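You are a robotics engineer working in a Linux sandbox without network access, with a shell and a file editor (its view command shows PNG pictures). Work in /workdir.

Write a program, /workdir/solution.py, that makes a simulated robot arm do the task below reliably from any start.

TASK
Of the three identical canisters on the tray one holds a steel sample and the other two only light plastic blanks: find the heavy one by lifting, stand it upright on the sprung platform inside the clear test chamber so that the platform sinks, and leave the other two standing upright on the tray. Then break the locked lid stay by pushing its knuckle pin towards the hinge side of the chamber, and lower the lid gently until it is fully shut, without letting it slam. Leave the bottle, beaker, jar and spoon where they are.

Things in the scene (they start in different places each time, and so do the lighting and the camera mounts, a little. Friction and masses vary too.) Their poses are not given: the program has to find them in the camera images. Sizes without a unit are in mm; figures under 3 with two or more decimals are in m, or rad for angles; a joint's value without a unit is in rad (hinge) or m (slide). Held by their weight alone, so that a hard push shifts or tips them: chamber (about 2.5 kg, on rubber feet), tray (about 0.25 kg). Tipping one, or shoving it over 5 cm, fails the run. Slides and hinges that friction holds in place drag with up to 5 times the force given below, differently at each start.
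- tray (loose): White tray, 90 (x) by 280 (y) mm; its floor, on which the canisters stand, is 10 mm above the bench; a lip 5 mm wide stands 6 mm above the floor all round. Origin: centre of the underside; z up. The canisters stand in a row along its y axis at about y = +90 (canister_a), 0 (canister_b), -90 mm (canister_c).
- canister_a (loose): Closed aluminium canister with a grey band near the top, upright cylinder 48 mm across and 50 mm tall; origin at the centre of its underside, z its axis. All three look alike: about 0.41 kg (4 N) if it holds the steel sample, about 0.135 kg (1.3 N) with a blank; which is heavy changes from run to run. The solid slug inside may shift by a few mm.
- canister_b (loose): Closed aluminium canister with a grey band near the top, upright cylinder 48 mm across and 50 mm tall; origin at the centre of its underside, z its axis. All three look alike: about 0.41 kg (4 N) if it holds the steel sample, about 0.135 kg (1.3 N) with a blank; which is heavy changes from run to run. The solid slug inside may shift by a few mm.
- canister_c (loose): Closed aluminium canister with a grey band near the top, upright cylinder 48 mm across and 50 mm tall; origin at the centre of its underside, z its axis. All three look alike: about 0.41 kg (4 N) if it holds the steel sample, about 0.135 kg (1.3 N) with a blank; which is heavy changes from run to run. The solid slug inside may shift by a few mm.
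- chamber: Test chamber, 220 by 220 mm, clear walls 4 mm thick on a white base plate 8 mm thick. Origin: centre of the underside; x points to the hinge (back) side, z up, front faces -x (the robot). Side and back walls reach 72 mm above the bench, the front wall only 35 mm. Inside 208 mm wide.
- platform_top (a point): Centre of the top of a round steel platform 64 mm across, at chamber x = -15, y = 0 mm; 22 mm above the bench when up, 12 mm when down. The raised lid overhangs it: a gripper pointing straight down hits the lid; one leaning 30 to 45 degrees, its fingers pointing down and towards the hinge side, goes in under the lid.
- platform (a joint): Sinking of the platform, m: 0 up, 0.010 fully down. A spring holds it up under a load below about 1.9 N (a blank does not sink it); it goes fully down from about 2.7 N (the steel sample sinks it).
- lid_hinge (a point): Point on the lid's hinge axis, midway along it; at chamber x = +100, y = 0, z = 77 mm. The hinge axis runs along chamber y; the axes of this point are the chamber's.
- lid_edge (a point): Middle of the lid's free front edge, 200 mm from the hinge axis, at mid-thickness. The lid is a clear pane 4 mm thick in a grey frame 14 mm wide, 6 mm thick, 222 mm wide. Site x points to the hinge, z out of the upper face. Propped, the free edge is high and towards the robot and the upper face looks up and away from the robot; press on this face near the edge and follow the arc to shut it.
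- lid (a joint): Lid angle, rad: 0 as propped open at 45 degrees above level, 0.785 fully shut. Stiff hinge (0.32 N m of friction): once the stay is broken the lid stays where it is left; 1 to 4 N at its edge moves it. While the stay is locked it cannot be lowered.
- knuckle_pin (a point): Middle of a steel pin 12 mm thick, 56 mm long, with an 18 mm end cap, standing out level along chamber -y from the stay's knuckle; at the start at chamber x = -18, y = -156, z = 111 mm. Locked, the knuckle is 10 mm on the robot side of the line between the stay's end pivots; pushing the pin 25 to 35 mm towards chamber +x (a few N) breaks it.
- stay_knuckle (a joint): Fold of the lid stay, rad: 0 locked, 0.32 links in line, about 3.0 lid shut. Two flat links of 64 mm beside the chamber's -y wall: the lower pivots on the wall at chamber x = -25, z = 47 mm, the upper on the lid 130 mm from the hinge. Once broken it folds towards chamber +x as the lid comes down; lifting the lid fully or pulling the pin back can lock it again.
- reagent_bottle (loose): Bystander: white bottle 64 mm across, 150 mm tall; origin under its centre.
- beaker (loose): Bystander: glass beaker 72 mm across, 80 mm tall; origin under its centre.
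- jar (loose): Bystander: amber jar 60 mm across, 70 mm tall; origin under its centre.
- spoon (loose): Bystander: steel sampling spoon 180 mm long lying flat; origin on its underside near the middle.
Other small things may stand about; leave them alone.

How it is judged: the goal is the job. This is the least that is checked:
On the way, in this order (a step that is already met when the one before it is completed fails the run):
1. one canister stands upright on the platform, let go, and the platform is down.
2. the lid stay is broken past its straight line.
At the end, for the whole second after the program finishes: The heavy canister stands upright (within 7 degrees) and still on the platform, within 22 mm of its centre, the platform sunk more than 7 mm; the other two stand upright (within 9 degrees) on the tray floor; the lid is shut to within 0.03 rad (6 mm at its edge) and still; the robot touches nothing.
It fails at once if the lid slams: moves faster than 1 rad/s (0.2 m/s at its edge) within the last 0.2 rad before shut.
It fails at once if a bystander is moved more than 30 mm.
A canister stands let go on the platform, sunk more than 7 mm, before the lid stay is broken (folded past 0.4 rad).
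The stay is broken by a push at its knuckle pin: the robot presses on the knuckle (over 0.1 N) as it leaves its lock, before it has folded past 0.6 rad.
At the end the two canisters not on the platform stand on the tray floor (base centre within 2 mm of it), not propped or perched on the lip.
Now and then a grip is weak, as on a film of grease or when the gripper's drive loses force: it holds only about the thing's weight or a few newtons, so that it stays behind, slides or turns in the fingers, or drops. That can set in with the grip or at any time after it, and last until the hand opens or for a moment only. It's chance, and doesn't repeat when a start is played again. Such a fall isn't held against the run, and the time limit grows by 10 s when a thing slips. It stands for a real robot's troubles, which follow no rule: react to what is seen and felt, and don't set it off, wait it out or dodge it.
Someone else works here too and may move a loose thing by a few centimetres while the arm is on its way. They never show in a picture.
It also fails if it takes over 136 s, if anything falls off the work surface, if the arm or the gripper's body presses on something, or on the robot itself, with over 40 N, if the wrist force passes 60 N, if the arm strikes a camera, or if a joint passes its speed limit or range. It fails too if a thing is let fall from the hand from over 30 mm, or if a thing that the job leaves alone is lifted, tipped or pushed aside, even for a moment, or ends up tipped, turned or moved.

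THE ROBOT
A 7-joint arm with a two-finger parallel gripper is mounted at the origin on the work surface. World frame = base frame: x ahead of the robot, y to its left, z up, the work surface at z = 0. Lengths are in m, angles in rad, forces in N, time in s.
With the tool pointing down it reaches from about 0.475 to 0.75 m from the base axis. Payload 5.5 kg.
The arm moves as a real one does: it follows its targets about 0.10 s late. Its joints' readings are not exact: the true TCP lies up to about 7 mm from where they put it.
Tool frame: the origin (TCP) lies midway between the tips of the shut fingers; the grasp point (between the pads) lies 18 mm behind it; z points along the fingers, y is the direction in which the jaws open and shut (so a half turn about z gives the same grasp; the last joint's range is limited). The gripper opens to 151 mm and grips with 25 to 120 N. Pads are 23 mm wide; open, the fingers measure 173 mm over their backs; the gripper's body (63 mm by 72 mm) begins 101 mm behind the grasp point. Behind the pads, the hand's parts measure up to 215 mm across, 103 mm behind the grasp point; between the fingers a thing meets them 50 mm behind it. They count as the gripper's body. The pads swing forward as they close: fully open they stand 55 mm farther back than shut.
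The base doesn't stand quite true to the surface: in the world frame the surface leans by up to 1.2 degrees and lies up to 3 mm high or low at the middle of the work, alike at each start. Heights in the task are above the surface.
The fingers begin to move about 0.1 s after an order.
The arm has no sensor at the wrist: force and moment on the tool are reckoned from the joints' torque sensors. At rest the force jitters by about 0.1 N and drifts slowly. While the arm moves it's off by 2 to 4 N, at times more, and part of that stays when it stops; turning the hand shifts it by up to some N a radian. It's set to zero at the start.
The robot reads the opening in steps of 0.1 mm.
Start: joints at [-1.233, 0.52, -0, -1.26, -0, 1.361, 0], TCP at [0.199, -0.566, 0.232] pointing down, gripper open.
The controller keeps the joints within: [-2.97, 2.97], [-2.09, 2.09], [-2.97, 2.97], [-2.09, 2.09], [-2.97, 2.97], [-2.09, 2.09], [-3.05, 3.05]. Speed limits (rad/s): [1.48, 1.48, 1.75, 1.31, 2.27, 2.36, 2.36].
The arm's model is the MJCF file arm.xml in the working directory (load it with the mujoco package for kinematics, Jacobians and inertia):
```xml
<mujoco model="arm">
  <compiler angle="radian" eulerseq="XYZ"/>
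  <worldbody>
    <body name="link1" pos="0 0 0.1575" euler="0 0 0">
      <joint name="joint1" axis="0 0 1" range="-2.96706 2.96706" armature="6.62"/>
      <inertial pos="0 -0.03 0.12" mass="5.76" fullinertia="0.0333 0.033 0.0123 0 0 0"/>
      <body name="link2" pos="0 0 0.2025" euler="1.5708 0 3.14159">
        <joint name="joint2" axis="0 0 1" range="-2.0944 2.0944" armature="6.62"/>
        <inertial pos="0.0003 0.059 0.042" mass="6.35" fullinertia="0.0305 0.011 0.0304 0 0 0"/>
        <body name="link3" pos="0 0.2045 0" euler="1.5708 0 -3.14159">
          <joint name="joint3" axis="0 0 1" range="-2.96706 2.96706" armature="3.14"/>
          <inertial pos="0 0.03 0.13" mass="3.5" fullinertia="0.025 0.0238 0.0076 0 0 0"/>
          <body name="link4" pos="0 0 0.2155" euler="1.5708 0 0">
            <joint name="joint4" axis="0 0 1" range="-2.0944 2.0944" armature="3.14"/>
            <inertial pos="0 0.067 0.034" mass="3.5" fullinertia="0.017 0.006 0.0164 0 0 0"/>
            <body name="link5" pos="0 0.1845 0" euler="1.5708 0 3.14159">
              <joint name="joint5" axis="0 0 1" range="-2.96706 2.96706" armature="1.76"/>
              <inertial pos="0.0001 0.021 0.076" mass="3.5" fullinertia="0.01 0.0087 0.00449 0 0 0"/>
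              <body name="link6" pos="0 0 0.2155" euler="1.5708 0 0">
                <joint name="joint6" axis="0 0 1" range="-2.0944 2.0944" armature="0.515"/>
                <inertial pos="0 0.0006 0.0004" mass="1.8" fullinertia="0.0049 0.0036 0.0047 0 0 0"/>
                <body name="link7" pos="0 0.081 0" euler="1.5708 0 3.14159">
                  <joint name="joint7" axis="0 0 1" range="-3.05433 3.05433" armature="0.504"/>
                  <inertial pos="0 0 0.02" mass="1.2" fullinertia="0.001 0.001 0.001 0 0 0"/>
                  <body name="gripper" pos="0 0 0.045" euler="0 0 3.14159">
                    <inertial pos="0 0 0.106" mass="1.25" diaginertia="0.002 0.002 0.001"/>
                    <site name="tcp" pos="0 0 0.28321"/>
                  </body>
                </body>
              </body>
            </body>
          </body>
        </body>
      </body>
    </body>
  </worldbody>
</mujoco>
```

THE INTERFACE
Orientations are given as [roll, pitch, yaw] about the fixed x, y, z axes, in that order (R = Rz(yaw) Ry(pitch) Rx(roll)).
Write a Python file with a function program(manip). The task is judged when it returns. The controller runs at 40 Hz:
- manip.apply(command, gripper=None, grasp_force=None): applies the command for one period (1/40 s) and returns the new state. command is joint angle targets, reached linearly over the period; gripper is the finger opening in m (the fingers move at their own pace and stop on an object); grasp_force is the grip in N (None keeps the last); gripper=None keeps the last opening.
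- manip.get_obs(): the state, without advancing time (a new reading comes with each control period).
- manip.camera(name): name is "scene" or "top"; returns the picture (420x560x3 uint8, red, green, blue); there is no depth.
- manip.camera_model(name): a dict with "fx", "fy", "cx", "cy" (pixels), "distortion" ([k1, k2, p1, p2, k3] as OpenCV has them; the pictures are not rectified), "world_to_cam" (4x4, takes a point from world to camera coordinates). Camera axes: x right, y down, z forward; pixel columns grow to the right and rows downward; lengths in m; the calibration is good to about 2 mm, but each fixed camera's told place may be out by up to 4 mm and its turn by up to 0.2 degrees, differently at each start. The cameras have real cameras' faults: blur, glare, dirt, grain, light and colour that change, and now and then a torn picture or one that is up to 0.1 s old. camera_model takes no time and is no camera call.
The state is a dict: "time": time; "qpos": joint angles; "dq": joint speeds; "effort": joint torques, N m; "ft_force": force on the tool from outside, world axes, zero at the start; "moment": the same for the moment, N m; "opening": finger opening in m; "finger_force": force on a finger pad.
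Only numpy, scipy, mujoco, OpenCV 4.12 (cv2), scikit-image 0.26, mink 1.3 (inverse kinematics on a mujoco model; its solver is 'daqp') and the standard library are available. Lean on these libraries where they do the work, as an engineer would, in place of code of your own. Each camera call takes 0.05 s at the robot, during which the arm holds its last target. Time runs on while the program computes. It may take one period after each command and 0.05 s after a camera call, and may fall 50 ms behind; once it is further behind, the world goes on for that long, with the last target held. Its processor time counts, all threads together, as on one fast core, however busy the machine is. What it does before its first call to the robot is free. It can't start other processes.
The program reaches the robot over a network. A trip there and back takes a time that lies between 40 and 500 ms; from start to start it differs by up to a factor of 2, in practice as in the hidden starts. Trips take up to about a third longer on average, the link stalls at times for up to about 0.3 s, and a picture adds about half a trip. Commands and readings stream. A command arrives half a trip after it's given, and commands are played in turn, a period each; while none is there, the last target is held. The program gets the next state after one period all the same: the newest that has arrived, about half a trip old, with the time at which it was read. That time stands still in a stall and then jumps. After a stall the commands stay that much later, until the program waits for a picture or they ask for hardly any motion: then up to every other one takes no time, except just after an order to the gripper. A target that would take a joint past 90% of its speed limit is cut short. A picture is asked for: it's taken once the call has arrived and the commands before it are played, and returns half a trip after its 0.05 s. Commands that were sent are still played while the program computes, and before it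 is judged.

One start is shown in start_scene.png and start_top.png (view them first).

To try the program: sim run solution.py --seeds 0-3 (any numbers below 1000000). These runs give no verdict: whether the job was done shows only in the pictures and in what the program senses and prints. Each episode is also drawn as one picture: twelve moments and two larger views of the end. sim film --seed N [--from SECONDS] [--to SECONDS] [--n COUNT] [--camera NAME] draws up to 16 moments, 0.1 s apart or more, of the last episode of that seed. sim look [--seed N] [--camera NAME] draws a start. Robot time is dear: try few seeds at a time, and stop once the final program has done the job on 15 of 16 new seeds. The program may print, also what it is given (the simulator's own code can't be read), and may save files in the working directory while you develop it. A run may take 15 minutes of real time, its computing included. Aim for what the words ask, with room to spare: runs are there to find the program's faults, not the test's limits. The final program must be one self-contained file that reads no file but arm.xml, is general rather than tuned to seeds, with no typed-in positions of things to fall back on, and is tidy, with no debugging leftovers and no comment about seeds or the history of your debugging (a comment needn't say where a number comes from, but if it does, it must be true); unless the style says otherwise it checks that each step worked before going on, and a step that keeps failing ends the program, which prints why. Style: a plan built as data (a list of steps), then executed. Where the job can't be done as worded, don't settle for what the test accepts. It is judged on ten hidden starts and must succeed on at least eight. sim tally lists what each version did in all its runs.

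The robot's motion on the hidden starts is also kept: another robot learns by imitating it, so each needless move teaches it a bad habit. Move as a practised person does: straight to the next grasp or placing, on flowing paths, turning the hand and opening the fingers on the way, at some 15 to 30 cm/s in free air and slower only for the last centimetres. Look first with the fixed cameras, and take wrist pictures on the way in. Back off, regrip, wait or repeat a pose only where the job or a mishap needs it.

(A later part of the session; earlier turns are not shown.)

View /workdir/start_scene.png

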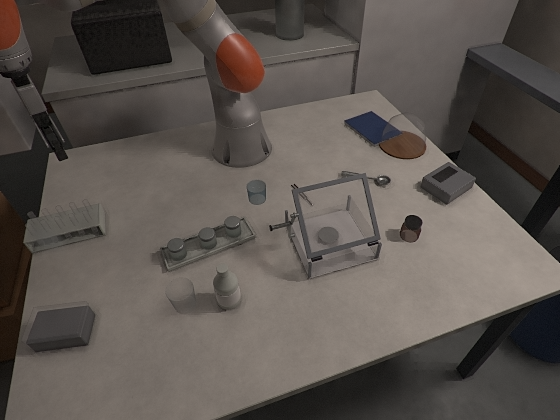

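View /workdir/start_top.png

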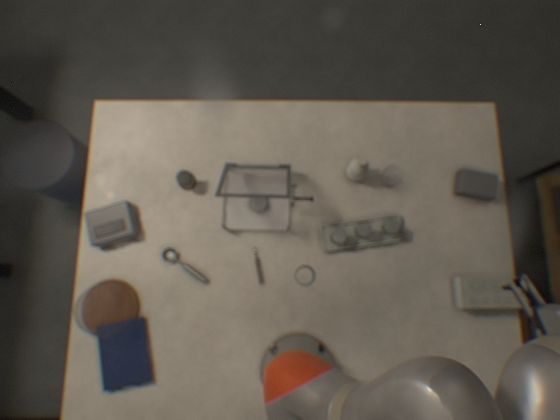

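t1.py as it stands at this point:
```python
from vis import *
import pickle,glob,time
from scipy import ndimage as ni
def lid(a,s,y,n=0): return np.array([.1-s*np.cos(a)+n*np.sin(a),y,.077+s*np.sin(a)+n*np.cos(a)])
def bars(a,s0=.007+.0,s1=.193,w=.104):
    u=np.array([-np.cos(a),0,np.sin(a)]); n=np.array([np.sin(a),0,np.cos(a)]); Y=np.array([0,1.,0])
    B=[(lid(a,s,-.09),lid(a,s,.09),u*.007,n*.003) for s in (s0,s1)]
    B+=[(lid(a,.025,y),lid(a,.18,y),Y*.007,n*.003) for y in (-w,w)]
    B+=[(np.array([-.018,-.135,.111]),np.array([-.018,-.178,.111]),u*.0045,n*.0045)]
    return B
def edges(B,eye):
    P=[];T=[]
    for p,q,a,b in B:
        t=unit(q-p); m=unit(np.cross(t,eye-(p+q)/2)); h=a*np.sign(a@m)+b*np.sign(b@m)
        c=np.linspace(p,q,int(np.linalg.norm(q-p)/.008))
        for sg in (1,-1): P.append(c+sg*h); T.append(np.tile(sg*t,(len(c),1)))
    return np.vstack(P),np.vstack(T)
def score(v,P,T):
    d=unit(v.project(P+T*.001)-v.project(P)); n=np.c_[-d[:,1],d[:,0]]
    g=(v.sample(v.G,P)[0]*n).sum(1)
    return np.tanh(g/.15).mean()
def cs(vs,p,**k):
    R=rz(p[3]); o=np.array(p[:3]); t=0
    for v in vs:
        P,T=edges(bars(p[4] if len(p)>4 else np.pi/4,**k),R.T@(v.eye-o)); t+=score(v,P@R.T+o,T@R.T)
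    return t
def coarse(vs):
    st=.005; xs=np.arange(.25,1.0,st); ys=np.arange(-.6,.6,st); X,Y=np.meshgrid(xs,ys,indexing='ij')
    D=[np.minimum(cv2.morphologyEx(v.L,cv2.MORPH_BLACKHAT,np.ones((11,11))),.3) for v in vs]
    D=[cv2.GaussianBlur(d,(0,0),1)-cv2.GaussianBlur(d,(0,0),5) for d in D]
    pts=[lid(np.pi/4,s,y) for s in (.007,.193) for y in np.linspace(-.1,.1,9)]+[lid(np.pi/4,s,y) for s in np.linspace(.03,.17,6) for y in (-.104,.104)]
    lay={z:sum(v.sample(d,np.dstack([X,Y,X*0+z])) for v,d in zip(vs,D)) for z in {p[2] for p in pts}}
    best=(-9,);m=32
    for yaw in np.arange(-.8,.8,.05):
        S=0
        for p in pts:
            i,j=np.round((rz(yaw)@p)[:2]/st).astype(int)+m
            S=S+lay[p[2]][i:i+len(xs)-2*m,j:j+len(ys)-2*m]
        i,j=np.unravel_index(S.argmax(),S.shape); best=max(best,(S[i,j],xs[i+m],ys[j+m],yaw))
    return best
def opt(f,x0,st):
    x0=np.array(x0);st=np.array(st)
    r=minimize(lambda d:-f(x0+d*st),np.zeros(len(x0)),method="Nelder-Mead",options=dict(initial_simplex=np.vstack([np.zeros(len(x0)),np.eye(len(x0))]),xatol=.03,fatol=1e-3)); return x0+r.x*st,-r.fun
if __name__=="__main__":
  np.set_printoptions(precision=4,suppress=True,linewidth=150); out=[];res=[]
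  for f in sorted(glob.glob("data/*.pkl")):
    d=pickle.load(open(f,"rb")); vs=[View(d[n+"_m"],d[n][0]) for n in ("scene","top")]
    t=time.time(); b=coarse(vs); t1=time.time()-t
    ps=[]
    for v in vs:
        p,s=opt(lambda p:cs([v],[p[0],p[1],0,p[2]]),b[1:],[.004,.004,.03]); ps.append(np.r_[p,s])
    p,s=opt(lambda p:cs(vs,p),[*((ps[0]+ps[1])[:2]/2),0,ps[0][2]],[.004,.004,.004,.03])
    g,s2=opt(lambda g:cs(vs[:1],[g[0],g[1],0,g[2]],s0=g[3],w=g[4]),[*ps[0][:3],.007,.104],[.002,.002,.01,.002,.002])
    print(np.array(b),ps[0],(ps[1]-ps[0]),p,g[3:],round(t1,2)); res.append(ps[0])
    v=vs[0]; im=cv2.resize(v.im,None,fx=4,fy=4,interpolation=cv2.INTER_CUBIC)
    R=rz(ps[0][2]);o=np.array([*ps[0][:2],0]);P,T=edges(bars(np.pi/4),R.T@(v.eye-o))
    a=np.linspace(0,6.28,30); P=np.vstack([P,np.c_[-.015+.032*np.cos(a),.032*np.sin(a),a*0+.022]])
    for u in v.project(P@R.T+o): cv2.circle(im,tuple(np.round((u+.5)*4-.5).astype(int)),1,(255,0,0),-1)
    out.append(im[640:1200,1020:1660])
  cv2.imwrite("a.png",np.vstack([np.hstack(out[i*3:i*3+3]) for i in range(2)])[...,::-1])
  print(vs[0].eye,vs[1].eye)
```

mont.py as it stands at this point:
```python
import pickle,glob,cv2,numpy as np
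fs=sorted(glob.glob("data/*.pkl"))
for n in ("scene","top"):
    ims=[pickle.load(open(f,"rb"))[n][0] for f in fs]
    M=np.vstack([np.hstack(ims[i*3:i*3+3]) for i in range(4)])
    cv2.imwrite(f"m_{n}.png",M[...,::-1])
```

```bash
cd /workdir; cat > solution.py <<'E'
"""Put the heavy canister into the test chamber, break the lid stay and shut the lid.

Things are found by fitting their known outlines to the fixed cameras' pictures. The job is a list
of steps (build_plan); each step checks its own result and is tried again if that is wrong (execute).

A hand pose is [x, y, z, heading, lean]: the grasp point, the compass direction in which the fingers
point and their angle from straight down. The jaws always open along a level line.
"""
from dataclasses import dataclass, field
from itertools import combinations
from typing import Callable

import cv2
import mink
import mujoco
import numpy as np
from scipy.ndimage import maximum_filter
from scipy.optimize import linear_sum_assignment, minimize
from scipy.spatial.transform import Rotation

cv2.setNumThreads(1)

X, Y, UP = np.eye(3)

# Robot
PERIOD = 1 / 40
JOINT_SPEED = 0.7 * np.array([1.48, 1.48, 1.75, 1.31, 2.27, 2.36, 2.36])
TIP_AHEAD = 0.018  # from the grasp point to the tips of the shut fingers
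FLANGE_BEHIND = 0.310  # from the grasp point to the last link, about which moments are taken
WRIST_BEHIND = 0.391
SHOULDER_HEIGHT = 0.36
MIN_WRIST_REACH = 0.425  # shoulder to wrist, with the elbow just short of its limit
FINGER_LINK = 0.080
GRIP_FORCE = 30.0
FAST, NEAR, GENTLE = 0.25, 0.10, 0.04

# The bench in the robot's frame, calibrated from pictures of the chamber in both cameras
BENCH_OFFSET, BENCH_SLOPE = -0.0048, 0.0135
BENCH_TILT = Rotation.from_rotvec(-BENCH_SLOPE * Y).as_matrix()
WORK_AREA = ((0.30, 0.80), (-0.55, 0.55))

# Canisters and tray
CAN_RADIUS, CAN_HEIGHT, CAN_PITCH = 0.024, 0.050, 0.090
TRAY_FLOOR, TRAY_LIP, TRAY_HALF = 0.010, 0.016, np.array([0.045, 0.140])
GRIP_HEIGHT = 0.035
CARRY_LEAN = np.radians(45)
WEIGH_LIFT = 0.020
HEAVY_ABOVE = 2.8  # N

# Chamber, in its own frame
HINGE = np.array([0.100, 0.0, 0.077])
LID_PROPPED = np.pi / 4  # lid angles are measured up from shut
PLATFORM_UP = np.array([-0.015, 0.0, 0.022])
PLATFORM_DOWN = np.array([-0.015, 0.0, 0.012])
STAY_PIVOT = np.array([-0.025, -0.156, 0.047])
STAY_LINK = 0.064
STAY_LOCKED = 0.11  # the lower link's angle from upright, towards the hinge
STAY_BROKEN = 0.42
PRESS_RADIUS = 0.178

# Least scores at which an outline counts as seen
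CHAMBER_SEEN, CANISTER_SEEN = 0.25, 0.36


class StepFailed(Exception):
    """A step did not have its intended result."""


# ---------------------------------------------------------------- geometry

def unit(v):
    return v / np.linalg.norm(v, axis=-1, keepdims=True)


def turn(angle):
    c, s = np.cos(angle), np.sin(angle)
    return np.array([[c, -s, 0.0], [s, c, 0.0], [0.0, 0.0, 1.0]])


def on_bench(xy, height=0.0):
    """The point(s) at a given height above the bench."""
    xy = np.asarray(xy)[..., :2]
    return np.concatenate([xy, BENCH_OFFSET + BENCH_SLOPE * xy[..., :1] + height], axis=-1)


def circle(radius, z, angles):
    """Points of a level circle and their anticlockwise tangents."""
    c, s = np.cos(angles), np.sin(angles)
    return np.c_[radius * c, radius * s, np.full(len(c), z)], np.c_[-s, c, 0 * c]


def line(start, end, spacing=0.008):
    return np.linspace(start, end, int(np.linalg.norm(np.subtract(end, start)) / spacing) + 2)


@dataclass
class Frame:
    """Where a thing stands on the bench."""
    x: float
    y: float
    yaw: float

    def __post_init__(self):
        self.origin = on_bench([self.x, self.y])
        self.axes = BENCH_TILT @ turn(self.yaw)

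    def world(self, points):
        return np.asarray(points) @ self.axes.T + self.origin

    def local(self, points):
        return (points - self.origin) @ self.axes


def lid_point(angle, radius, y=0.0):
    return HINGE + [-radius * np.cos(angle), y, radius * np.sin(angle)]


def pin_point(angle):
    return STAY_PIVOT + STAY_LINK * np.array([np.sin(angle), 0.0, np.cos(angle)])


def chamber_obstacles():
    """Points on the parts of the open chamber that the hand could meet."""
    pin = pin_point(STAY_LOCKED)
    parts = [line(lid_point(LID_PROPPED, r, -0.111), lid_point(LID_PROPPED, r, 0.111))
             for r in np.linspace(0.08, 0.2, 7)]
    parts.append(line([-0.108, -0.108, 0.035], [-0.108, 0.108, 0.035]))
    for y in (-0.108, 0.108):
        parts += [line([-0.108, y, 0.072], [0.108, y, 0.072]), line([-0.108, y, 0.02], [-0.108, y, 0.072])]
    for side in (0.007 * UP, -0.007 * X):
        parts.append(line(pin + side - 0.032 * Y, pin + side + 0.034 * Y))
    parts += [line(pin + 0.034 * Y, end) for end in (STAY_PIVOT + 0.034 * Y, lid_point(LID_PROPPED, 0.13, -0.122))]
    return np.vstack(parts)


CHAMBER_OBSTACLES = chamber_obstacles()


def hand_axes(heading, lean):
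    """Columns: across the pads, along the jaws' travel, along the fingers."""
    fingers = np.array([np.sin(lean) * np.cos(heading), np.sin(lean) * np.sin(heading), -np.cos(lean)])
    jaws = np.array([np.cos(heading + np.pi / 2), np.sin(heading + np.pi / 2), 0.0])
    return np.c_[np.cross(jaws, fingers), jaws, fingers]


def pad_setback(opening):
    return FINGER_LINK - np.sqrt(FINGER_LINK ** 2 - (opening / 2) ** 2)


def hand_boxes(opening):
    """Centres and half sizes of boxes that enclose the hand, about the grasp point."""
    gap, back = opening / 2, pad_setback(opening)
    boxes = [([0, 0, -0.175], [0.032, 0.037, 0.074]), ([0, 0, -0.320], [0.055, 0.055, 0.060])]
    for side in (-1, 1):
        boxes += [([0, side * (gap + 0.0055), -0.010 - back], [0.012, 0.0055, 0.028]),
                  ([0, side * (gap + 0.016), -0.058 - back], [0.018, 0.016, 0.022]),
                  ([0, side * (0.6 * gap + 0.016), -0.100 - back / 2], [0.020, 0.018, 0.026])]
    return np.array(boxes).transpose(1, 0, 2)


def clearance(pose, opening, obstacles):
    """The least distance from the hand to any of the points; negative if one is inside it."""
    centres, halves = hand_boxes(opening)
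    outside = np.abs(((obstacles - pose[:3]) @ hand_axes(*pose[3:]))[:, None] - centres) - halves
    return (np.linalg.norm(np.maximum(outside, 0), axis=-1) + np.minimum(outside.max(axis=-1), 0)).min()


def reach_heading(point, lean):
    """The most outward heading at which a leaning hand reaches the point without overfolding the elbow."""
    radius, lever = np.hypot(*point[:2]), max(WRIST_BEHIND * np.sin(lean), 1e-6)
    rise = point[2] + WRIST_BEHIND * np.cos(lean) - SHOULDER_HEIGHT
    cosine = (radius ** 2 + lever ** 2 + rise ** 2 - MIN_WRIST_REACH ** 2) / (2 * radius * lever)
    return np.arctan2(point[1], point[0]) - np.arccos(np.clip(cosine, -1, 1))


def hand_pose(point, heading, lean):
    """A pose with the wanted heading, or the nearest one that is within reach."""
    return np.r_[point, min(heading, reach_heading(point, lean)), lean]


def shifted(pose, offset):
    return hand_pose(pose[:3] + offset, *pose[3:])


def grip_offset(heading, lean):
    """From the underside of a gripped canister to the hand's grasp point."""
    return GRIP_HEIGHT * UP + pad_setback(2 * CAN_RADIUS) * hand_axes(heading, lean)[:, 2]


def backed_off(pose):
    """The pose from which a canister is approached: fingers above its top and out of the camera's way."""
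    return shifted(pose, 0.062 * UP - 0.035 * turn(pose[3]) @ X)


# ---------------------------------------------------------------- vision

class View:
    """One picture, with the camera's geometry and the brightness gradient."""

    def __init__(self, model, picture, shift=0.0):
        self.model = model
        transform = np.asarray(model["world_to_cam"])
        self.rotation = transform[:3, :3]
        self.eye = shift - self.rotation.T @ transform[:3, 3]
        self.grey = cv2.GaussianBlur(np.log(picture.mean(axis=2, dtype=np.float32) + 8), (0, 0), 0.7)
        self.layers = np.dstack([cv2.Sobel(self.grey, cv2.CV_32F, 1, 0, scale=1 / 8),
                                 cv2.Sobel(self.grey, cv2.CV_32F, 0, 1, scale=1 / 8),
                                 np.ones_like(self.grey)])

    def project(self, points):
        seen = ((points - self.eye) @ self.rotation.T).astype(np.float32)
        x, y = seen[..., 0] / seen[..., 2], seen[..., 1] / seen[..., 2]
        k1, k2, p1, p2, k3 = map(float, self.model["distortion"])
        r2 = x * x + y * y
        radial = 1 + r2 * (k1 + r2 * (k2 + r2 * k3))
        u = x * radial + 2 * p1 * x * y + p2 * (r2 + 2 * x * x)
        v = y * radial + 2 * p2 * x * y + p1 * (r2 + 2 * y * y)
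        return np.stack([self.model["fx"] * u + self.model["cx"], self.model["fy"] * v + self.model["cy"]], axis=-1)

    def sample(self, image, points):
        """The image's values at a two-dimensional array of world points."""
        return cv2.remap(image, self.project(points).astype(np.float32), None, cv2.INTER_LINEAR)

    def hide_hand(self, pose, opening, nearer_than=None):
        """Blank out the hand, or those parts of it that are nearer to the camera than a point."""
        corners = np.array(np.meshgrid(*[(-1, 1)] * 3)).reshape(3, -1).T
        limit = np.inf if nearer_than is None else np.linalg.norm(nearer_than - self.eye)
        for centre, half in zip(*hand_boxes(opening)):
            box = pose[:3] + (centre + corners * (half + 0.003)) @ hand_axes(*pose[3:]).T
            if np.linalg.norm(box.mean(axis=0) - self.eye) < limit:
                cv2.fillConvexPoly(self.layers, cv2.convexHull(np.rint(self.project(box)).astype(np.int32)), 0)

    def match(self, outline, places):
        """Score, up to 1, how well the picture's edges follow an outline put at each of the places.

        An outline is (points, tangents, sides). Side 1 expects darkness to the left of the tangent,
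        -1 to the right, 0 on either side.
        """
        points, tangents, sides = outline
        middle = points + places.mean(axis=0)
        du, dv = unit(self.project(middle + 0.002 * tangents) - self.project(middle)).T
        gu, gv, visible = np.moveaxis(self.sample(self.layers, places[:, None] + points), -1, 0)
        across, along = gv * du - gu * dv, gu * du + gv * dv
        strength = np.sqrt(across ** 2 + along ** 2) + 1e-6
        aligned = (across ** 2 - along ** 2) / strength ** 2
        fit = np.where(sides == 0, aligned, sides * np.sign(across) * np.maximum(aligned, 0))
        return (fit * strength / (strength + 0.03)).sum(axis=1) / np.maximum(visible.sum(axis=1), 0.6 * len(points))


def maximise(score, start, steps):
    """Climb to the nearest peak of score; returns its place and value."""
    start, size = np.asarray(start, float), len(start)
    best = minimize(lambda d: -score(start + d * steps), np.zeros(size), method="Nelder-Mead",
                    options={"initial_simplex": np.eye(size + 1, size, -1), "xatol": 0.05, "fatol": 0.002})
    return start + best.x * steps, -best.fun


def bar_outline(bars, eye):
    """Both silhouette edges of dark bars, each given by its ends and two half sides of its section."""
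    points, tangents = [], []
    for start, end, *section in bars:
        along = unit(end - start)
        right = np.cross(along, eye - start)
        edge = sum(half * np.sign(half @ right) for half in section)
        middle = line(start, end)
        points += [middle + edge, middle - edge]
        tangents += [np.tile(along, (len(middle), 1)), np.tile(-along, (len(middle), 1))]
    points = np.vstack(points)
    return points, np.vstack(tangents), np.ones(len(points))


def lid_bars(angle):
    along, normal = unit(lid_point(angle, 1.0) - HINGE), np.array([np.sin(angle), 0.0, np.cos(angle)])
    return ([(lid_point(angle, r, -0.09), lid_point(angle, r, 0.09), 0.007 * along, 0.003 * normal)
             for r in (0.012, 0.193)] +
            [(lid_point(angle, 0.025, y), lid_point(angle, 0.18, y), 0.007 * Y, 0.003 * normal)
             for y in (-0.104, 0.104)])


def pin_bars(angle):
    return [(pin_point(angle) - 0.024 * Y, pin_point(angle) + 0.020 * Y, 0.0045 * X, 0.0045 * UP)]


def match_in_frame(view, outline, frame):
    points, tangents, sides = outline
    return view.match((points @ frame.axes.T, tangents @ frame.axes.T, sides), frame.origin[None])[0]


def search_chamber(views):
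    """Roughly find the chamber anywhere in the work area by the dark frame of its propped lid."""
    cell, border = 0.005, 32
    xs, ys = (np.arange(low - border * cell, high + border * cell, cell) for low, high in WORK_AREA)
    grid = np.dstack(np.meshgrid(xs, ys, indexing="ij"))
    ridges = []
    for view in views:
        dark = np.minimum(cv2.morphologyEx(view.grey, cv2.MORPH_BLACKHAT, np.ones((11, 11))), 0.3)
        ridges.append((cv2.GaussianBlur(dark, (0, 0), 1) - cv2.GaussianBlur(dark, (0, 0), 5)) * view.layers[..., 2])
    points = np.vstack([line(start, end, 0.028) for start, end, *_ in lid_bars(LID_PROPPED)]).round(4)
    levels = {z: sum(view.sample(ridge, on_bench(grid, z)) for view, ridge in zip(views, ridges))
              for z in set(points[:, 2])}
    found = []
    for yaw in np.arange(-0.8, 0.8, 0.04):
        cells = np.rint((points @ turn(yaw).T)[:, :2] / cell).astype(int) + border
        votes = sum(levels[z][i:i + len(xs) - 2 * border, j:j + len(ys) - 2 * border]
                    for (i, j), z in zip(cells, points[:, 2]))
        i, j = np.unravel_index(votes.argmax(), votes.shape)
        found.append((votes[i, j], xs[i + border], ys[j + border], yaw))
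    return Frame(*max(found)[1:])


def fit_chamber(view, guess):
    """Refine the open chamber's frame; returns it and its score."""
    outline = bar_outline(lid_bars(LID_PROPPED) + pin_bars(STAY_LOCKED), guess.local(view.eye))
    best, score = maximise(lambda p: match_in_frame(view, outline, Frame(*p)),
                           [guess.x, guess.y, guess.yaw], np.array([0.004, 0.004, 0.03]))
    return Frame(*best), score


def fit_angle(view, chamber, bars, angles):
    """The angle at which a hinged part of the chamber, bars(angle), fits the picture best, and its score."""
    eye = chamber.local(view.eye)
    scores = np.array([match_in_frame(view, bar_outline(bars(angle), eye), chamber) for angle in angles])
    best = scores.argmax()
    weights = np.maximum(scores - 0.85 * scores[best], 0) * (np.abs(np.arange(len(angles)) - best) < 5) + 1e-9
    return weights @ angles / weights.sum(), scores[best]


def canister_outline(place, eye):
    """An upright canister about the centre of its underside: rim, band, foot and sides."""
    facing = np.arctan2(eye[1] - place[1], eye[0] - place[0])
    parts = []
    for z, first, last, count, side in ((CAN_HEIGHT, 1.3, 2 * np.pi - 1.3, 16, 0), (0.048, -1.2, 0.4, 6, -1),
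                                        (0.039, -1.2, 1.2, 10, 1), (0.0, -1.2, 1.2, 8, 0)):
        parts.append((*circle(CAN_RADIUS, z, facing + np.linspace(first, last, count)), np.full(count, side)))
    for flank in (-CAN_RADIUS, CAN_RADIUS):
        points = flank * turn(facing) @ Y + np.linspace(0.008, 0.042, 4)[:, None] * UP
        parts.append((points, np.tile(UP, (4, 1)), np.zeros(4)))
    return tuple(np.concatenate(column) for column in zip(*parts))


def search_canisters(view, centre, reach, first=X, second=Y):
    """Upright canisters in the plane through centre along two directions: [(score, place)], best first."""
    outline = canister_outline(centre, view.eye)
    span = np.arange(-reach, reach + 0.002, 0.003)
    grid = centre + span[:, None, None] * first + span[None, :, None] * second
    scores = view.match(outline, grid.reshape(-1, 3)).reshape(len(span), -1)
    found = []
    for rough in grid[(scores == maximum_filter(scores, 17)) & (scores > 0.75 * CANISTER_SEEN)]:
        (a, b), score = maximise(lambda d: view.match(outline, (rough + d[0] * first + d[1] * second)[None])[0],
                                 [0, 0], 0.0015)
        if score > CANISTER_SEEN:
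            found.append((score, rough + a * first + b * second))
    return sorted(found, key=lambda hit: -hit[0])


def search_area(view, area, height):
    """Upright canisters that stand anywhere in an area, at a height above the bench, best first."""
    tile = 0.14
    xs, ys = (np.arange(low + tile / 2, high + tile / 2, tile) for low, high in area)
    hits = [hit for x in xs for y in ys for hit in search_canisters(view, on_bench([x, y], height), tile / 2)]
    found = []
    for score, place in sorted(hits, key=lambda hit: -hit[0]):
        if all(np.linalg.norm(place - other) > 1.7 * CAN_RADIUS for _, other in found):
            found.append((score, place))
    return found


def best_row(hits):
    """The three hits that best form the tray's row, from right to left; None if there is no such row."""
    rows = []
    for trio in combinations(sorted(hits[:12], key=lambda hit: hit[1][1]), 3):
        scores, (right, middle, left) = zip(*trio)
        misfit = np.linalg.norm(middle - (left + right) / 2) + abs(np.linalg.norm(left - right) - 2 * CAN_PITCH) / 2
        if misfit < 0.06:
            rows.append((sum(scores) - 5 * misfit, [right, middle, left]))
    return max(rows, key=lambda row: row[0])[1] if rows else None


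# ---------------------------------------------------------------- motion

class Arm:
    """Smooth moves through hand poses, the fingers, and the senses."""

    def __init__(self, manip):
        model = mujoco.MjModel.from_xml_path("arm.xml")
        self.solver, self.sensed = mink.Configuration(model), mink.Configuration(model)
        self.hand_task = mink.FrameTask("tcp", "site", position_cost=1.0, orientation_cost=0.4)
        self.elbow_task = mink.PostureTask(model, cost=[0, 0, 0.02, 0, 0, 0, 0])
        self.elbow_task.set_target(np.zeros(7))
        self.limits = [mink.ConfigurationLimit(model, min_distance_from_limits=0.02)]
        self.manip = manip
        self.state = manip.get_obs()
        self.target = np.array(self.state["qpos"])
        self.opening = self.state["opening"]
        point, axes = self.measured()
        self.pose = np.r_[point, np.arctan2(-axes[0, 1], axes[1, 1]), 0.0]

    def measured(self):
        """The grasp point and the hand's axes according to the newest reading."""
        self.sensed.update(np.array(self.state["qpos"]))
        tcp = self.sensed.get_transform_frame_to_world("tcp", "site")
        axes = tcp.rotation().as_matrix()
        return tcp.translation() - TIP_AHEAD * axes[:, 2], axes

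    def joints_for(self, pose, near):
        axes = hand_axes(*pose[3:])
        self.hand_task.set_target(mink.SE3.from_rotation_and_translation(
            mink.SO3.from_matrix(axes), pose[:3] + TIP_AHEAD * axes[:, 2]))
        self.solver.update(near)
        for _ in range(8):
            step = mink.solve_ik(self.solver, [self.hand_task, self.elbow_task], 1.0, "daqp", 1e-6, limits=self.limits)
            self.solver.integrate_inplace(step, 1.0)
            error = np.linalg.norm(self.hand_task.compute_error(self.solver))
            if error < 1e-4:
                break
        if error > 0.004:
            raise StepFailed(f"the arm cannot reach {pose.round(3)}")
        return self.solver.q

    def send(self, joints):
        self.target = joints
        self.state = self.manip.apply(joints, self.opening, GRIP_FORCE)

    def hold(self, seconds):
        for _ in range(round(seconds / PERIOD)):
            self.send(self.target)

    def timed_path(self, legs):
        """Joint targets and poses, one per period, along legs of (pose, speed), with rounded corners."""
        times, knots = [0.0], [np.r_[self.target, self.pose]]
        for pose, speed in legs:
            start = knots[-1][7:]
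            count = int(np.linalg.norm((pose - start) * [1, 1, 1, 0.2, 0.2]) / 0.02) + 1
            for between in np.linspace(start, pose, count + 1)[1:]:
                knots.append(np.r_[self.joints_for(between, knots[-1][:7]), between])
                change = knots[-1] - knots[-2]
                times.append(times[-1] + max(np.linalg.norm(change[7:10]) / speed,
                                             np.max(np.abs(change[:7]) / JOINT_SPEED), 1e-4))
        window = np.hanning(19)[1:-1]
        ticks = np.arange(-len(window) + 2, times[-1] / PERIOD + len(window)) * PERIOD
        return np.array([np.convolve(np.interp(ticks, times, column), window / window.sum(), "valid")
                         for column in np.transpose(knots)]).T

    def move(self, *legs, abort=None):
        """Flow through legs of (pose, speed). Brakes and returns False once abort() is true."""
        path = self.timed_path(legs)
        for index, row in enumerate(path):
            if abort and abort():
                for tick in index + np.cumsum(np.linspace(1, 0, 6)[1:]) - 1:
                    row = np.array([np.interp(tick, np.arange(len(path)), column) for column in path.T])
                    self.pose = row[7:]
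                    self.send(row[:7])
                return False
            self.pose = row[7:]
            self.send(row[:7])
        return True

    def feel_down(self, depth, force, lead):
        """Creep down until the resistance grows by force; False if it has not within depth.

        The target never runs more than lead ahead of the reported position, which bounds the
        press however late the readings come.
        """
        start, sunk, resting = self.pose, 0.0, self.state["ft_force"][2]
        deadline = self.state["time"] + 2.0 + depth / lead
        while self.state["ft_force"][2] - resting < force:
            reached = start[2] - self.measured()[0][2]
            if reached > depth or self.state["time"] > deadline:
                return False
            sunk = max(sunk, min(sunk + 2.5 * lead * PERIOD, reached + lead))
            self.pose = start - np.r_[sunk * UP, 0, 0]
            self.send(self.joints_for(self.pose, self.target))
        return True

    def wait_for(self, condition, seconds):
        deadline = self.state["time"] + seconds
        while not condition() and self.state["time"] < deadline:
            self.send(self.target)

    def settle(self):
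        """Wait until the readings show the arm at its target."""
        self.wait_for(lambda: np.abs(self.state["qpos"] - self.target).max() < 0.0015, 1.0)

    def picture(self, camera):
        picture = self.manip.camera(camera)
        self.state = self.manip.get_obs()
        return picture

    def holds_canister(self):
        return abs(self.state["opening"] - 2 * CAN_RADIUS) < 0.008

    def load(self):
        """The weight at the grasp point that would give the sensed moment; it needs a leaning hand."""
        lever = np.cross(FLANGE_BEHIND * hand_axes(*self.pose[3:])[:, 2], -UP)
        return self.state["moment"] @ lever / (lever @ lever)

    def pushed_hard(self):
        return np.linalg.norm(self.state["ft_force"]) > 25.0


# ---------------------------------------------------------------- the job

@dataclass(eq=False)
class Canister:
    place: np.ndarray  # centre of its underside
    weight: float | None = None


@dataclass
class Job:
    """What is known about the bench. Places are as the scene camera sees them."""
    arm: Arm
    cameras: dict
    camera_shift: np.ndarray = field(default_factory=lambda: np.zeros(3))
    hand_error: np.ndarray = field(default_factory=lambda: np.zeros(3))  # seen less commanded, at the tray
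    chamber: Frame | None = None
    tray: Frame | None = None
    canisters: list = field(default_factory=list)
    held: Canister | None = None
    held_offset: np.ndarray | None = None  # from the held canister's place to the grasp point
    way_out: list = field(default_factory=list)  # legs that begin the next move
    lid_angle: float = LID_PROPPED

    def look(self, nearer_than=None):
        self.arm.hold(0.15)
        view = View(self.cameras["scene"], self.arm.picture("scene"), self.camera_shift)
        opening = 2 * CAN_RADIUS if self.held else self.arm.opening
        view.hide_hand(shifted(self.arm.pose, self.hand_error), opening, nearer_than)
        return view

    def go(self, *legs, abort=None):
        legs, self.way_out = [*self.way_out, *legs], []
        return self.arm.move(*legs, abort=abort)

    def heavy(self):
        return next((can for can in self.canisters if can.weight is not None and can.weight > HEAVY_ABOVE), None)

    def chamber_pose(self, point, heading, lean):
        return hand_pose(self.chamber.world(point), self.chamber.yaw + heading, lean)


def survey(job):
    """Find the chamber and the canisters, and split the difference between the two cameras."""
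    picture = job.arm.picture("scene")
    views = [View(job.cameras["scene"], picture), View(job.cameras["top"], job.arm.picture("top"))]
    rough = search_chamber(views)
    (oblique, score), (above, top_score) = (fit_chamber(view, rough) for view in views)
    if min(score, top_score) < CHAMBER_SEEN or np.linalg.norm(above.origin - oblique.origin) > 0.025:
        raise StepFailed("the chamber is not in sight")
    job.camera_shift = (above.origin - oblique.origin) / 2
    job.chamber = Frame(*(oblique.origin + job.camera_shift)[:2], oblique.yaw)
    row = best_row(search_area(View(job.cameras["scene"], picture, job.camera_shift), WORK_AREA, TRAY_FLOOR))
    if row is None:
        raise StepFailed("there is no row of three canisters in sight")
    job.canisters = [Canister(on_bench(place, TRAY_FLOOR)) for place in row]
    job.tray = tray_under(row)


def tray_under(row):
    across = row[-1] - row[0]
    return Frame(*np.mean(row, axis=0)[:2], np.arctan2(-across[0], across[1]))


def track_chamber(job, view):
    """Follow the open chamber should it have been moved."""
    chamber, score = fit_chamber(view, job.chamber)
    if score < 1.5 * CHAMBER_SEEN:
        chamber, score = max((chamber, score), fit_chamber(view, search_chamber([view])), key=lambda fit: fit[1])
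    if score > CHAMBER_SEEN and np.linalg.norm(chamber.origin - job.chamber.origin) > 0.003:
        job.chamber = chamber


def track_canisters(job, view):
    """Update the places of the canisters on the tray that are in sight, and return those canisters."""
    places = np.array([can.place for can in job.canisters])
    area = np.transpose([places.min(axis=0) - 0.065, places.max(axis=0) + 0.065])[:2]
    hits = search_area(view, area, TRAY_FLOOR)
    if not hits:
        return []
    scores, found = map(np.array, zip(*hits))
    distances = np.linalg.norm(places[:, None] - found, axis=-1)
    seen = []
    for i, j in zip(*linear_sum_assignment(np.minimum(distances / 0.07, 1) ** 2 - scores * (distances < 0.07))):
        if distances[i, j] < (0.07 if scores[j] > 1.2 * CANISTER_SEEN else 0.008):
            job.canisters[i].place = on_bench(found[j], TRAY_FLOOR)
            seen.append(job.canisters[i])
    return seen


def choose_grasp(job, can, lean):
    """The grasp nearest to square across the tray that leaves room: (pose, opening, clearance)."""
    rim = circle(CAN_RADIUS, CAN_HEIGHT, np.linspace(0, 2 * np.pi, 16))[0]
    obstacles = np.vstack([job.chamber.world(CHAMBER_OBSTACLES)] +
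                          [other.place + rim for other in job.canisters if other is not can]) - job.hand_error
    obstacles = obstacles[np.linalg.norm(obstacles - can.place, axis=1) < 0.3]
    place, square = can.place - job.hand_error, job.tray.yaw - np.pi / 2 + 0.15
    outmost = reach_heading(place + GRIP_HEIGHT * UP, lean)
    options = []
    for heading in np.unique(np.minimum(square + np.arange(-0.4, 0.85, 0.1), outmost)):
        grasp = np.r_[place + grip_offset(heading, lean), heading, lean]
        for opening, penalty in ((0.080, 0.0), (0.068, 0.006)):
            room = min(clearance(pose, opening, obstacles) for pose in np.linspace(grasp, backed_off(grasp), 3))
            options.append((min(room, 0.018) - penalty - 0.004 * abs(heading - square), grasp, opening, room))
    return max(options, key=lambda option: option[0])[1:]


def find_held(job, view):
    """Where the held canister is seen, relative to where it should be; None if it is not seen upright."""
    expected = job.arm.pose[:3] - job.held_offset
    sideways = unit(np.cross(UP, view.eye - expected))
    hits = search_canisters(view, expected, 0.027, sideways, UP)
    return next((place - expected for _, place in hits if abs((place - expected) @ sideways) < 0.014), None)


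def let_go(job, opening):
    job.arm.opening, job.held = opening, None
    job.arm.hold(0.3)


def set_down(job, place, sag):
    """Stand the held canister at a place and let go. It hangs lower by sag; None means by an unknown amount."""
    arm = job.arm
    if sag is None:
        arm.feel_down(arm.pose[2] - (place + job.held_offset)[2], 6.0, 0.002)
    else:
        arm.move((hand_pose(place + job.held_offset + (sag + 0.0015) * UP, *arm.pose[3:]), 1.5 * GENTLE))
    let_go(job, 0.070)
    job.way_out = [(shifted(backed_off(arm.pose), -0.008 * UP), 1.5 * NEAR)]


def grip(job, can, grasp):
    """From the backed-off pose, go down onto a canister and close the fingers on it."""
    arm = job.arm
    approach = [(backed_off(grasp), 1.5 * NEAR)] if np.linalg.norm((backed_off(grasp) - arm.pose)[:3]) > 0.01 else []
    if arm.move(*approach, (grasp, NEAR), abort=arm.pushed_hard):
        spread, arm.opening, job.held = arm.opening, 0.0, can
        arm.hold(0.3)
        view = job.look(can.place + GRIP_HEIGHT * UP)
        arm.wait_for(lambda: arm.state["finger_force"] > 0.5 * GRIP_FORCE or arm.state["opening"] < 0.035, 0.6)
        if arm.holds_canister():
            hits = search_canisters(view, can.place, 0.015)
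            centred = hits[0][1] if hits else can.place
            jaws = hand_axes(*grasp[3:])[:, 1]
            job.hand_error = job.hand_error + jaws * ((centred - can.place) @ jaws)
            job.held_offset = grasp[:3] - centred
            return
        let_go(job, spread)
    job.way_out = [(backed_off(grasp), NEAR)]
    raise StepFailed("the fingers did not get hold of the canister")


def lift_and_weigh(job, can):
    """Lift a canister and weigh it. A light one is put back; the heavy one stays in the hand."""
    arm = job.arm
    grasp, arm.opening, room = choose_grasp(job, can, CARRY_LEAN)
    job.go((backed_off(grasp), FAST))
    view = job.look()
    track_chamber(job, view)
    if can not in track_canisters(job, view):
        raise StepFailed("the canister is not in sight")
    arm.settle()
    empty = arm.load()
    grasp, arm.opening, room = choose_grasp(job, can, CARRY_LEAN)
    print("room", room, arm.opening)
    if room < 0.005:
        raise StepFailed("no room")
    grip(job, can, grasp)
    arm.move((shifted(grasp, WEIGH_LIFT * UP), NEAR))
    slip = find_held(job, job.look(arm.pose[:3]))
    arm.settle()
    weight = arm.load() - empty
    print("weight", weight, "slip", slip, "err", job.hand_error)
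    sag = None if slip is None else np.clip(-slip[2], 0, WEIGH_LIFT)
    if not arm.holds_canister() or sag is None or sag > 0.005:
        set_down(job, can.place, sag)
        raise StepFailed("the canister slipped in the fingers")
    can.weight = weight
    if job.heavy() is not can:
        set_down(job, can.place, sag)


def load_chamber(job):
    """Carry the heavy canister in under the lid, stand it on the platform and check it from beside the pin."""
    arm, can = job.arm, job.heavy()

    def carrying(point):
        point = job.chamber.world(point)
        heading = reach_heading(point + GRIP_HEIGHT * UP, CARRY_LEAN)
        return hand_pose(point + grip_offset(heading, CARRY_LEAN), min(heading, job.chamber.yaw), CARRY_LEAN)

    corner = carrying([-0.100, -0.135, 0.097])
    risen = shifted(arm.pose, (corner[2] - 0.012 - arm.pose[2]) * UP)
    if not arm.move((risen, FAST), (corner, FAST), (carrying([-0.085, -0.055, 0.094]), FAST),
                    (carrying([-0.035, -0.008, 0.046]), 1.5 * NEAR), abort=lambda: not arm.holds_canister()):
        raise StepFailed("the canister fell out of the fingers")
    job.held_offset = grip_offset(*arm.pose[3:])
    view = job.look(arm.pose[:3])
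    track_chamber(job, view)
    slip = find_held(job, view)
    print("slip", slip, arm.load())
    sag = max(0.0, -slip[2])
    arm.move((carrying(PLATFORM_UP + (sag + 0.010) * UP), NEAR), (carrying(PLATFORM_UP + (sag - 0.002) * UP), GENTLE))
    let_go(job, 0.072)
    out = backed_off(arm.pose)
    arm.move((out, 1.5 * NEAR), (job.chamber_pose([-0.115, -0.030, 0.135], -1.1, 0.45), FAST),
             (job.chamber_pose([-0.105, -0.150, 0.130], -np.pi / 2, 0.1), FAST), (pushing(job, -0.025), FAST))
    arm.opening = 0.0
    view = job.look()
    track_chamber(job, view)
    print("on platform", [(s, job.chamber.local(p)) for s, p in search_canisters(view, job.chamber.world(PLATFORM_DOWN), 0.03)])


def pushing(job, travel):
    """The pose at which the back of the shut fingers has pushed the pin by travel."""
    pin = pin_point(STAY_LOCKED)
    return job.chamber_pose(pin + [travel - 0.017, -0.005, -0.003 - 0.4 * max(travel, 0)], -np.pi / 2, 0.0)


def pressing(job, angle):
    """The pose at which the fingertips touch the lid's upper face."""
    return job.chamber_pose(lid_point(angle, PRESS_RADIUS) + [0.011, 0, TIP_AHEAD + 0.003], -np.pi / 2, 0.0)


def break_stay(job):
    """Push the pin past the stay's straight line, and check it from above the lid."""
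    arm = job.arm
    job.go((pushing(job, -0.008), NEAR), (pushing(job, 0.032), 1.5 * GENTLE), abort=arm.pushed_hard)
    above = shifted(pressing(job, LID_PROPPED), 0.015 * UP)
    beside = shifted(pushing(job, 0.0), (above[2] - pushing(job, 0.0)[2]) * UP)
    arm.move((shifted(pushing(job, 0.005), 0.03 * UP), 1.5 * NEAR), (shifted(beside, 0.02 * UP), FAST),
             (shifted(above, 0.02 * UP), FAST), (above, FAST))
    view = job.look()
    stay, seen = fit_angle(view, job.chamber, pin_bars, np.arange(0.0, 1.3, 0.025))
    job.lid_angle, lid_seen = fit_angle(view, job.chamber, lid_bars, np.arange(0.5, 0.84, 0.008))
    print("stay", stay, seen, job.lid_angle, lid_seen)
    if stay < STAY_BROKEN:
        raise StepFailed("the stay is still locked")


def shut_lid(job):
    """Press the lid down along its arc, feel it seat, lift the hand away and check it."""
    arm, nearly = job.arm, 0.08
    arc = np.linspace(job.lid_angle, nearly, 10)
    if not job.go(*[(pressing(job, angle), NEAR if angle > 0.25 else 1.5 * GENTLE) for angle in arc], abort=arm.pushed_hard):
        raise StepFailed("the lid resists")
    angle, seen = fit_angle(job.look(), job.chamber, lid_bars, np.arange(-0.04, 0.2, 0.005))
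    z0 = arm.pose[2]
    arm.move((shifted(arm.pose, -max(angle * PRESS_RADIUS - 0.004, 0) * UP), GENTLE))
    arm.settle()
    seated = arm.feel_down(0.012, 6.0, 0.001)
    print("gap", angle * PRESS_RADIUS, seen, seated, z0 - arm.measured()[0][2])
    arm.move((shifted(arm.pose, 0.08 * UP), 2 * NEAR))
    print("shut", fit_angle(job.look(), job.chamber, lid_bars, np.arange(-0.06, 0.2, 0.005)))


def program(manip):
    job = Job(Arm(manip), {name: manip.camera_model(name) for name in ("scene", "top")})
    survey(job)
    print(job.chamber, job.camera_shift, [c.place for c in job.canisters])
    for can in job.canisters:
        if not job.heavy():
            lift_and_weigh(job, can)
    load_chamber(job)
    break_stay(job)
    shut_lid(job)
E
cat > t4.py <<'E'
from solution import *
import solution as S, pickle,glob,time
np.set_printoptions(precision=4,suppress=True,linewidth=170)
m=mujoco.MjModel.from_xml_path("arm.xml"); c=mink.Configuration(m); c.update(np.array([-1.233,.52,0,-1.26,0,1.361,0])); print(c.get_transform_frame_to_world("tcp","site").rotation().as_matrix(), hand_axes(-1.233,0))
for f in sorted(glob.glob("data/*.pkl")):
    d=pickle.load(open(f,"rb"))
    for k in range(2):
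        t=time.process_time(); vs=[View(d[n+"_m"],d[n][k]) for n in ("scene","top")]; r=search_chamber(vs); (a,s1),(b,s2)=[fit_chamber(v,r) for v in vs]; t1=time.process_time()
        h=search_area(vs[0],WORK_AREA,.01); row=best_row(h)
        print(np.array([a.x,a.y,a.yaw,s1,s2]),(b.origin-a.origin)[:2],round(b.yaw-a.yaw,3),np.array([x[0] for x in h[:6]]).round(2),np.array(row)[:,:2].ravel().round(3) if row else None,round(t1-t,2),round(time.process_time()-t1,2))
E
python t4.py
```

```text
[[ 0.3314 -0.9435  0.0002]
 [-0.9435 -0.3314 -0.0006]
 [ 0.0006 -0.     -1.    ]] [[-0.3314  0.9435  0.    ]
 [ 0.9435  0.3314 -0.    ]
 [-0.      0.     -1.    ]]
[ 0.5837  0.1424 -0.1554  0.7288  0.6092] [0.0095 0.0006] 0.001 [0.61 0.55 0.46 0.4  0.39] [ 0.495 -0.305  0.489 -0.219  0.477 -0.12 ] 0.29 0.72
[ 0.5823  0.1425 -0.138   0.7255  0.6086] [0.0107 0.0008] -0.016 [0.59 0.57 0.46 0.38 0.37] [ 0.497 -0.305  0.49  -0.219  0.477 -0.119] 0.17 0.56
[0.5826 0.1938 0.1474 0.5491 0.558 ] [-0.0072  0.0069] -0.017 [0.59 0.56 0.53 0.46] [ 0.46  -0.332  0.464 -0.239  0.471 -0.158] 0.17 0.62
[0.5826 0.1938 0.147  0.5496 0.5577] [-0.0071  0.0069] -0.017 [0.59 0.56 0.52 0.46] [ 0.46  -0.332  0.464 -0.24   0.471 -0.158] 0.18 0.54
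[ 0.5987  0.1816 -0.0696  0.6483  0.6521] [-0.0018  0.0033] 0.001 [0.56 0.55 0.54 0.49 0.41] [ 0.428 -0.335  0.446 -0.244  0.458 -0.155] 0.18 0.62
[ 0.5992  0.1818 -0.0647  0.6416  0.651 ] [-0.0024  0.0031] -0.005 [0.55 0.54 0.53 0.5  0.41] [ 0.429 -0.337  0.446 -0.244  0.459 -0.155] 0.17 0.57
[ 0.6033  0.1608 -0.1207  0.7808  0.6283] [ 0.0002 -0.0013] -0.01 [0.56 0.53 0.47 0.43 0.4 ] [ 0.47  -0.334  0.475 -0.246  0.492 -0.158] 0.17 0.64
[ 0.6034  0.1607 -0.1201  0.7806  0.6308] [ 0.0001 -0.001 ] -0.011 [0.56 0.53 0.47 0.43 0.4 ] [ 0.471 -0.334  0.475 -0.246  0.492 -0.159] 0.17 0.66
[0.5569 0.1373 0.0316 0.7554 0.6825] [-0.0002 -0.0016] -0.01 [0.57 0.53 0.48 0.47 0.41] [ 0.436 -0.332  0.452 -0.242  0.466 -0.158] 0.17 0.76
[0.5569 0.1372 0.032  0.7553 0.6828] [-0.0003 -0.0015] -0.011 [0.57 0.52 0.48 0.46 0.41 0.36] [ 0.436 -0.332  0.452 -0.242  0.466 -0.158] 0.18 0.74
[ 0.5661  0.1456 -0.1157  0.7266  0.6624] [ 0.0055 -0.0018] -0.015 [0.6  0.47 0.44 0.43 0.4 ] [ 0.47  -0.311  0.478 -0.221  0.493 -0.132] 0.19 0.75
[ 0.5666  0.1455 -0.1181  0.7276  0.6572] [ 0.0052 -0.0016] -0.01 [0.6  0.49 0.45 0.43 0.41] [ 0.47  -0.311  0.478 -0.221  0.494 -0.131] 0.2 0.73
[ 0.5862  0.1931 -0.0902  0.7386  0.6641] [-0.0009 -0.0028] 0.009 [0.59 0.55 0.48 0.47 0.41] [ 0.478 -0.302  0.456 -0.216  0.451 -0.127] 0.22 0.84
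[ 0.5858  0.1928 -0.0868  0.7405  0.6652] [-0.0006 -0.0025] 0.007 [0.59 0.56 0.49 0.47 0.39] [ 0.478 -0.302  0.456 -0.216  0.452 -0.127] 0.19 0.81
[ 0.583   0.1468 -0.028   0.8243  0.7531] [-0.0009  0.0004] -0.013 [0.59 0.56 0.54 0.45] [ 0.493 -0.325  0.498 -0.226  0.511 -0.145] 0.18 0.72
[ 0.5829  0.1467 -0.0284  0.8236  0.7543] [-0.0011  0.0002] -0.01 [0.6  0.58 0.53 0.44] [ 0.494 -0.325  0.498 -0.226  0.512 -0.145] 0.17 0.67
[0.5777 0.1956 0.0862 0.7978 0.7295] [-0.0062  0.0015] -0.009 [0.64 0.56 0.54 0.5  0.4  0.37] [ 0.492 -0.334  0.498 -0.25   0.501 -0.157] 0.18 0.74
[0.5777 0.1958 0.087  0.7976 0.7297] [-0.0062  0.0017] -0.011 [0.64 0.56 0.54 0.5  0.4 ] [ 0.492 -0.334  0.497 -0.25   0.501 -0.157] 0.18 0.64
[0.6007 0.1444 0.0798 0.6155 0.653 ] [0.0064 0.0002] 0.004 [0.53 0.51 0.5  0.45 0.37] [ 0.499 -0.298  0.479 -0.21   0.463 -0.125] 0.19 0.69
[0.6008 0.1444 0.0796 0.6169 0.6535] [0.0064 0.0004] -0.003 [0.53 0.52 0.5  0.45 0.38] [ 0.499 -0.297  0.479 -0.21   0.463 -0.125] 0.21 0.72
[ 0.5549  0.1562 -0.1317  0.7565  0.5894] [-0.0022  0.0034] -0.011 [0.56 0.51 0.49 0.48 0.39] [ 0.439 -0.304  0.453 -0.22   0.469 -0.128] 0.18 0.76
[ 0.5554  0.1561 -0.128   0.7568  0.592 ] [-0.0026  0.0037] -0.013 [0.55 0.52 0.5  0.49 0.4 ] [ 0.439 -0.304  0.453 -0.22   0.469 -0.128] 0.21 0.79
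[ 0.6098  0.1384 -0.0966  0.8134  0.7048] [-0.0009 -0.003 ] -0.02 [0.57 0.53 0.49 0.48 0.43] [ 0.484 -0.345  0.477 -0.255  0.465 -0.164] 0.26 0.84
[ 0.61    0.1383 -0.0965  0.8135  0.7062] [-0.0013 -0.0031] -0.027 [0.58 0.53 0.49 0.49 0.43] [ 0.484 -0.345  0.477 -0.255  0.465 -0.164] 0.22 0.83
```

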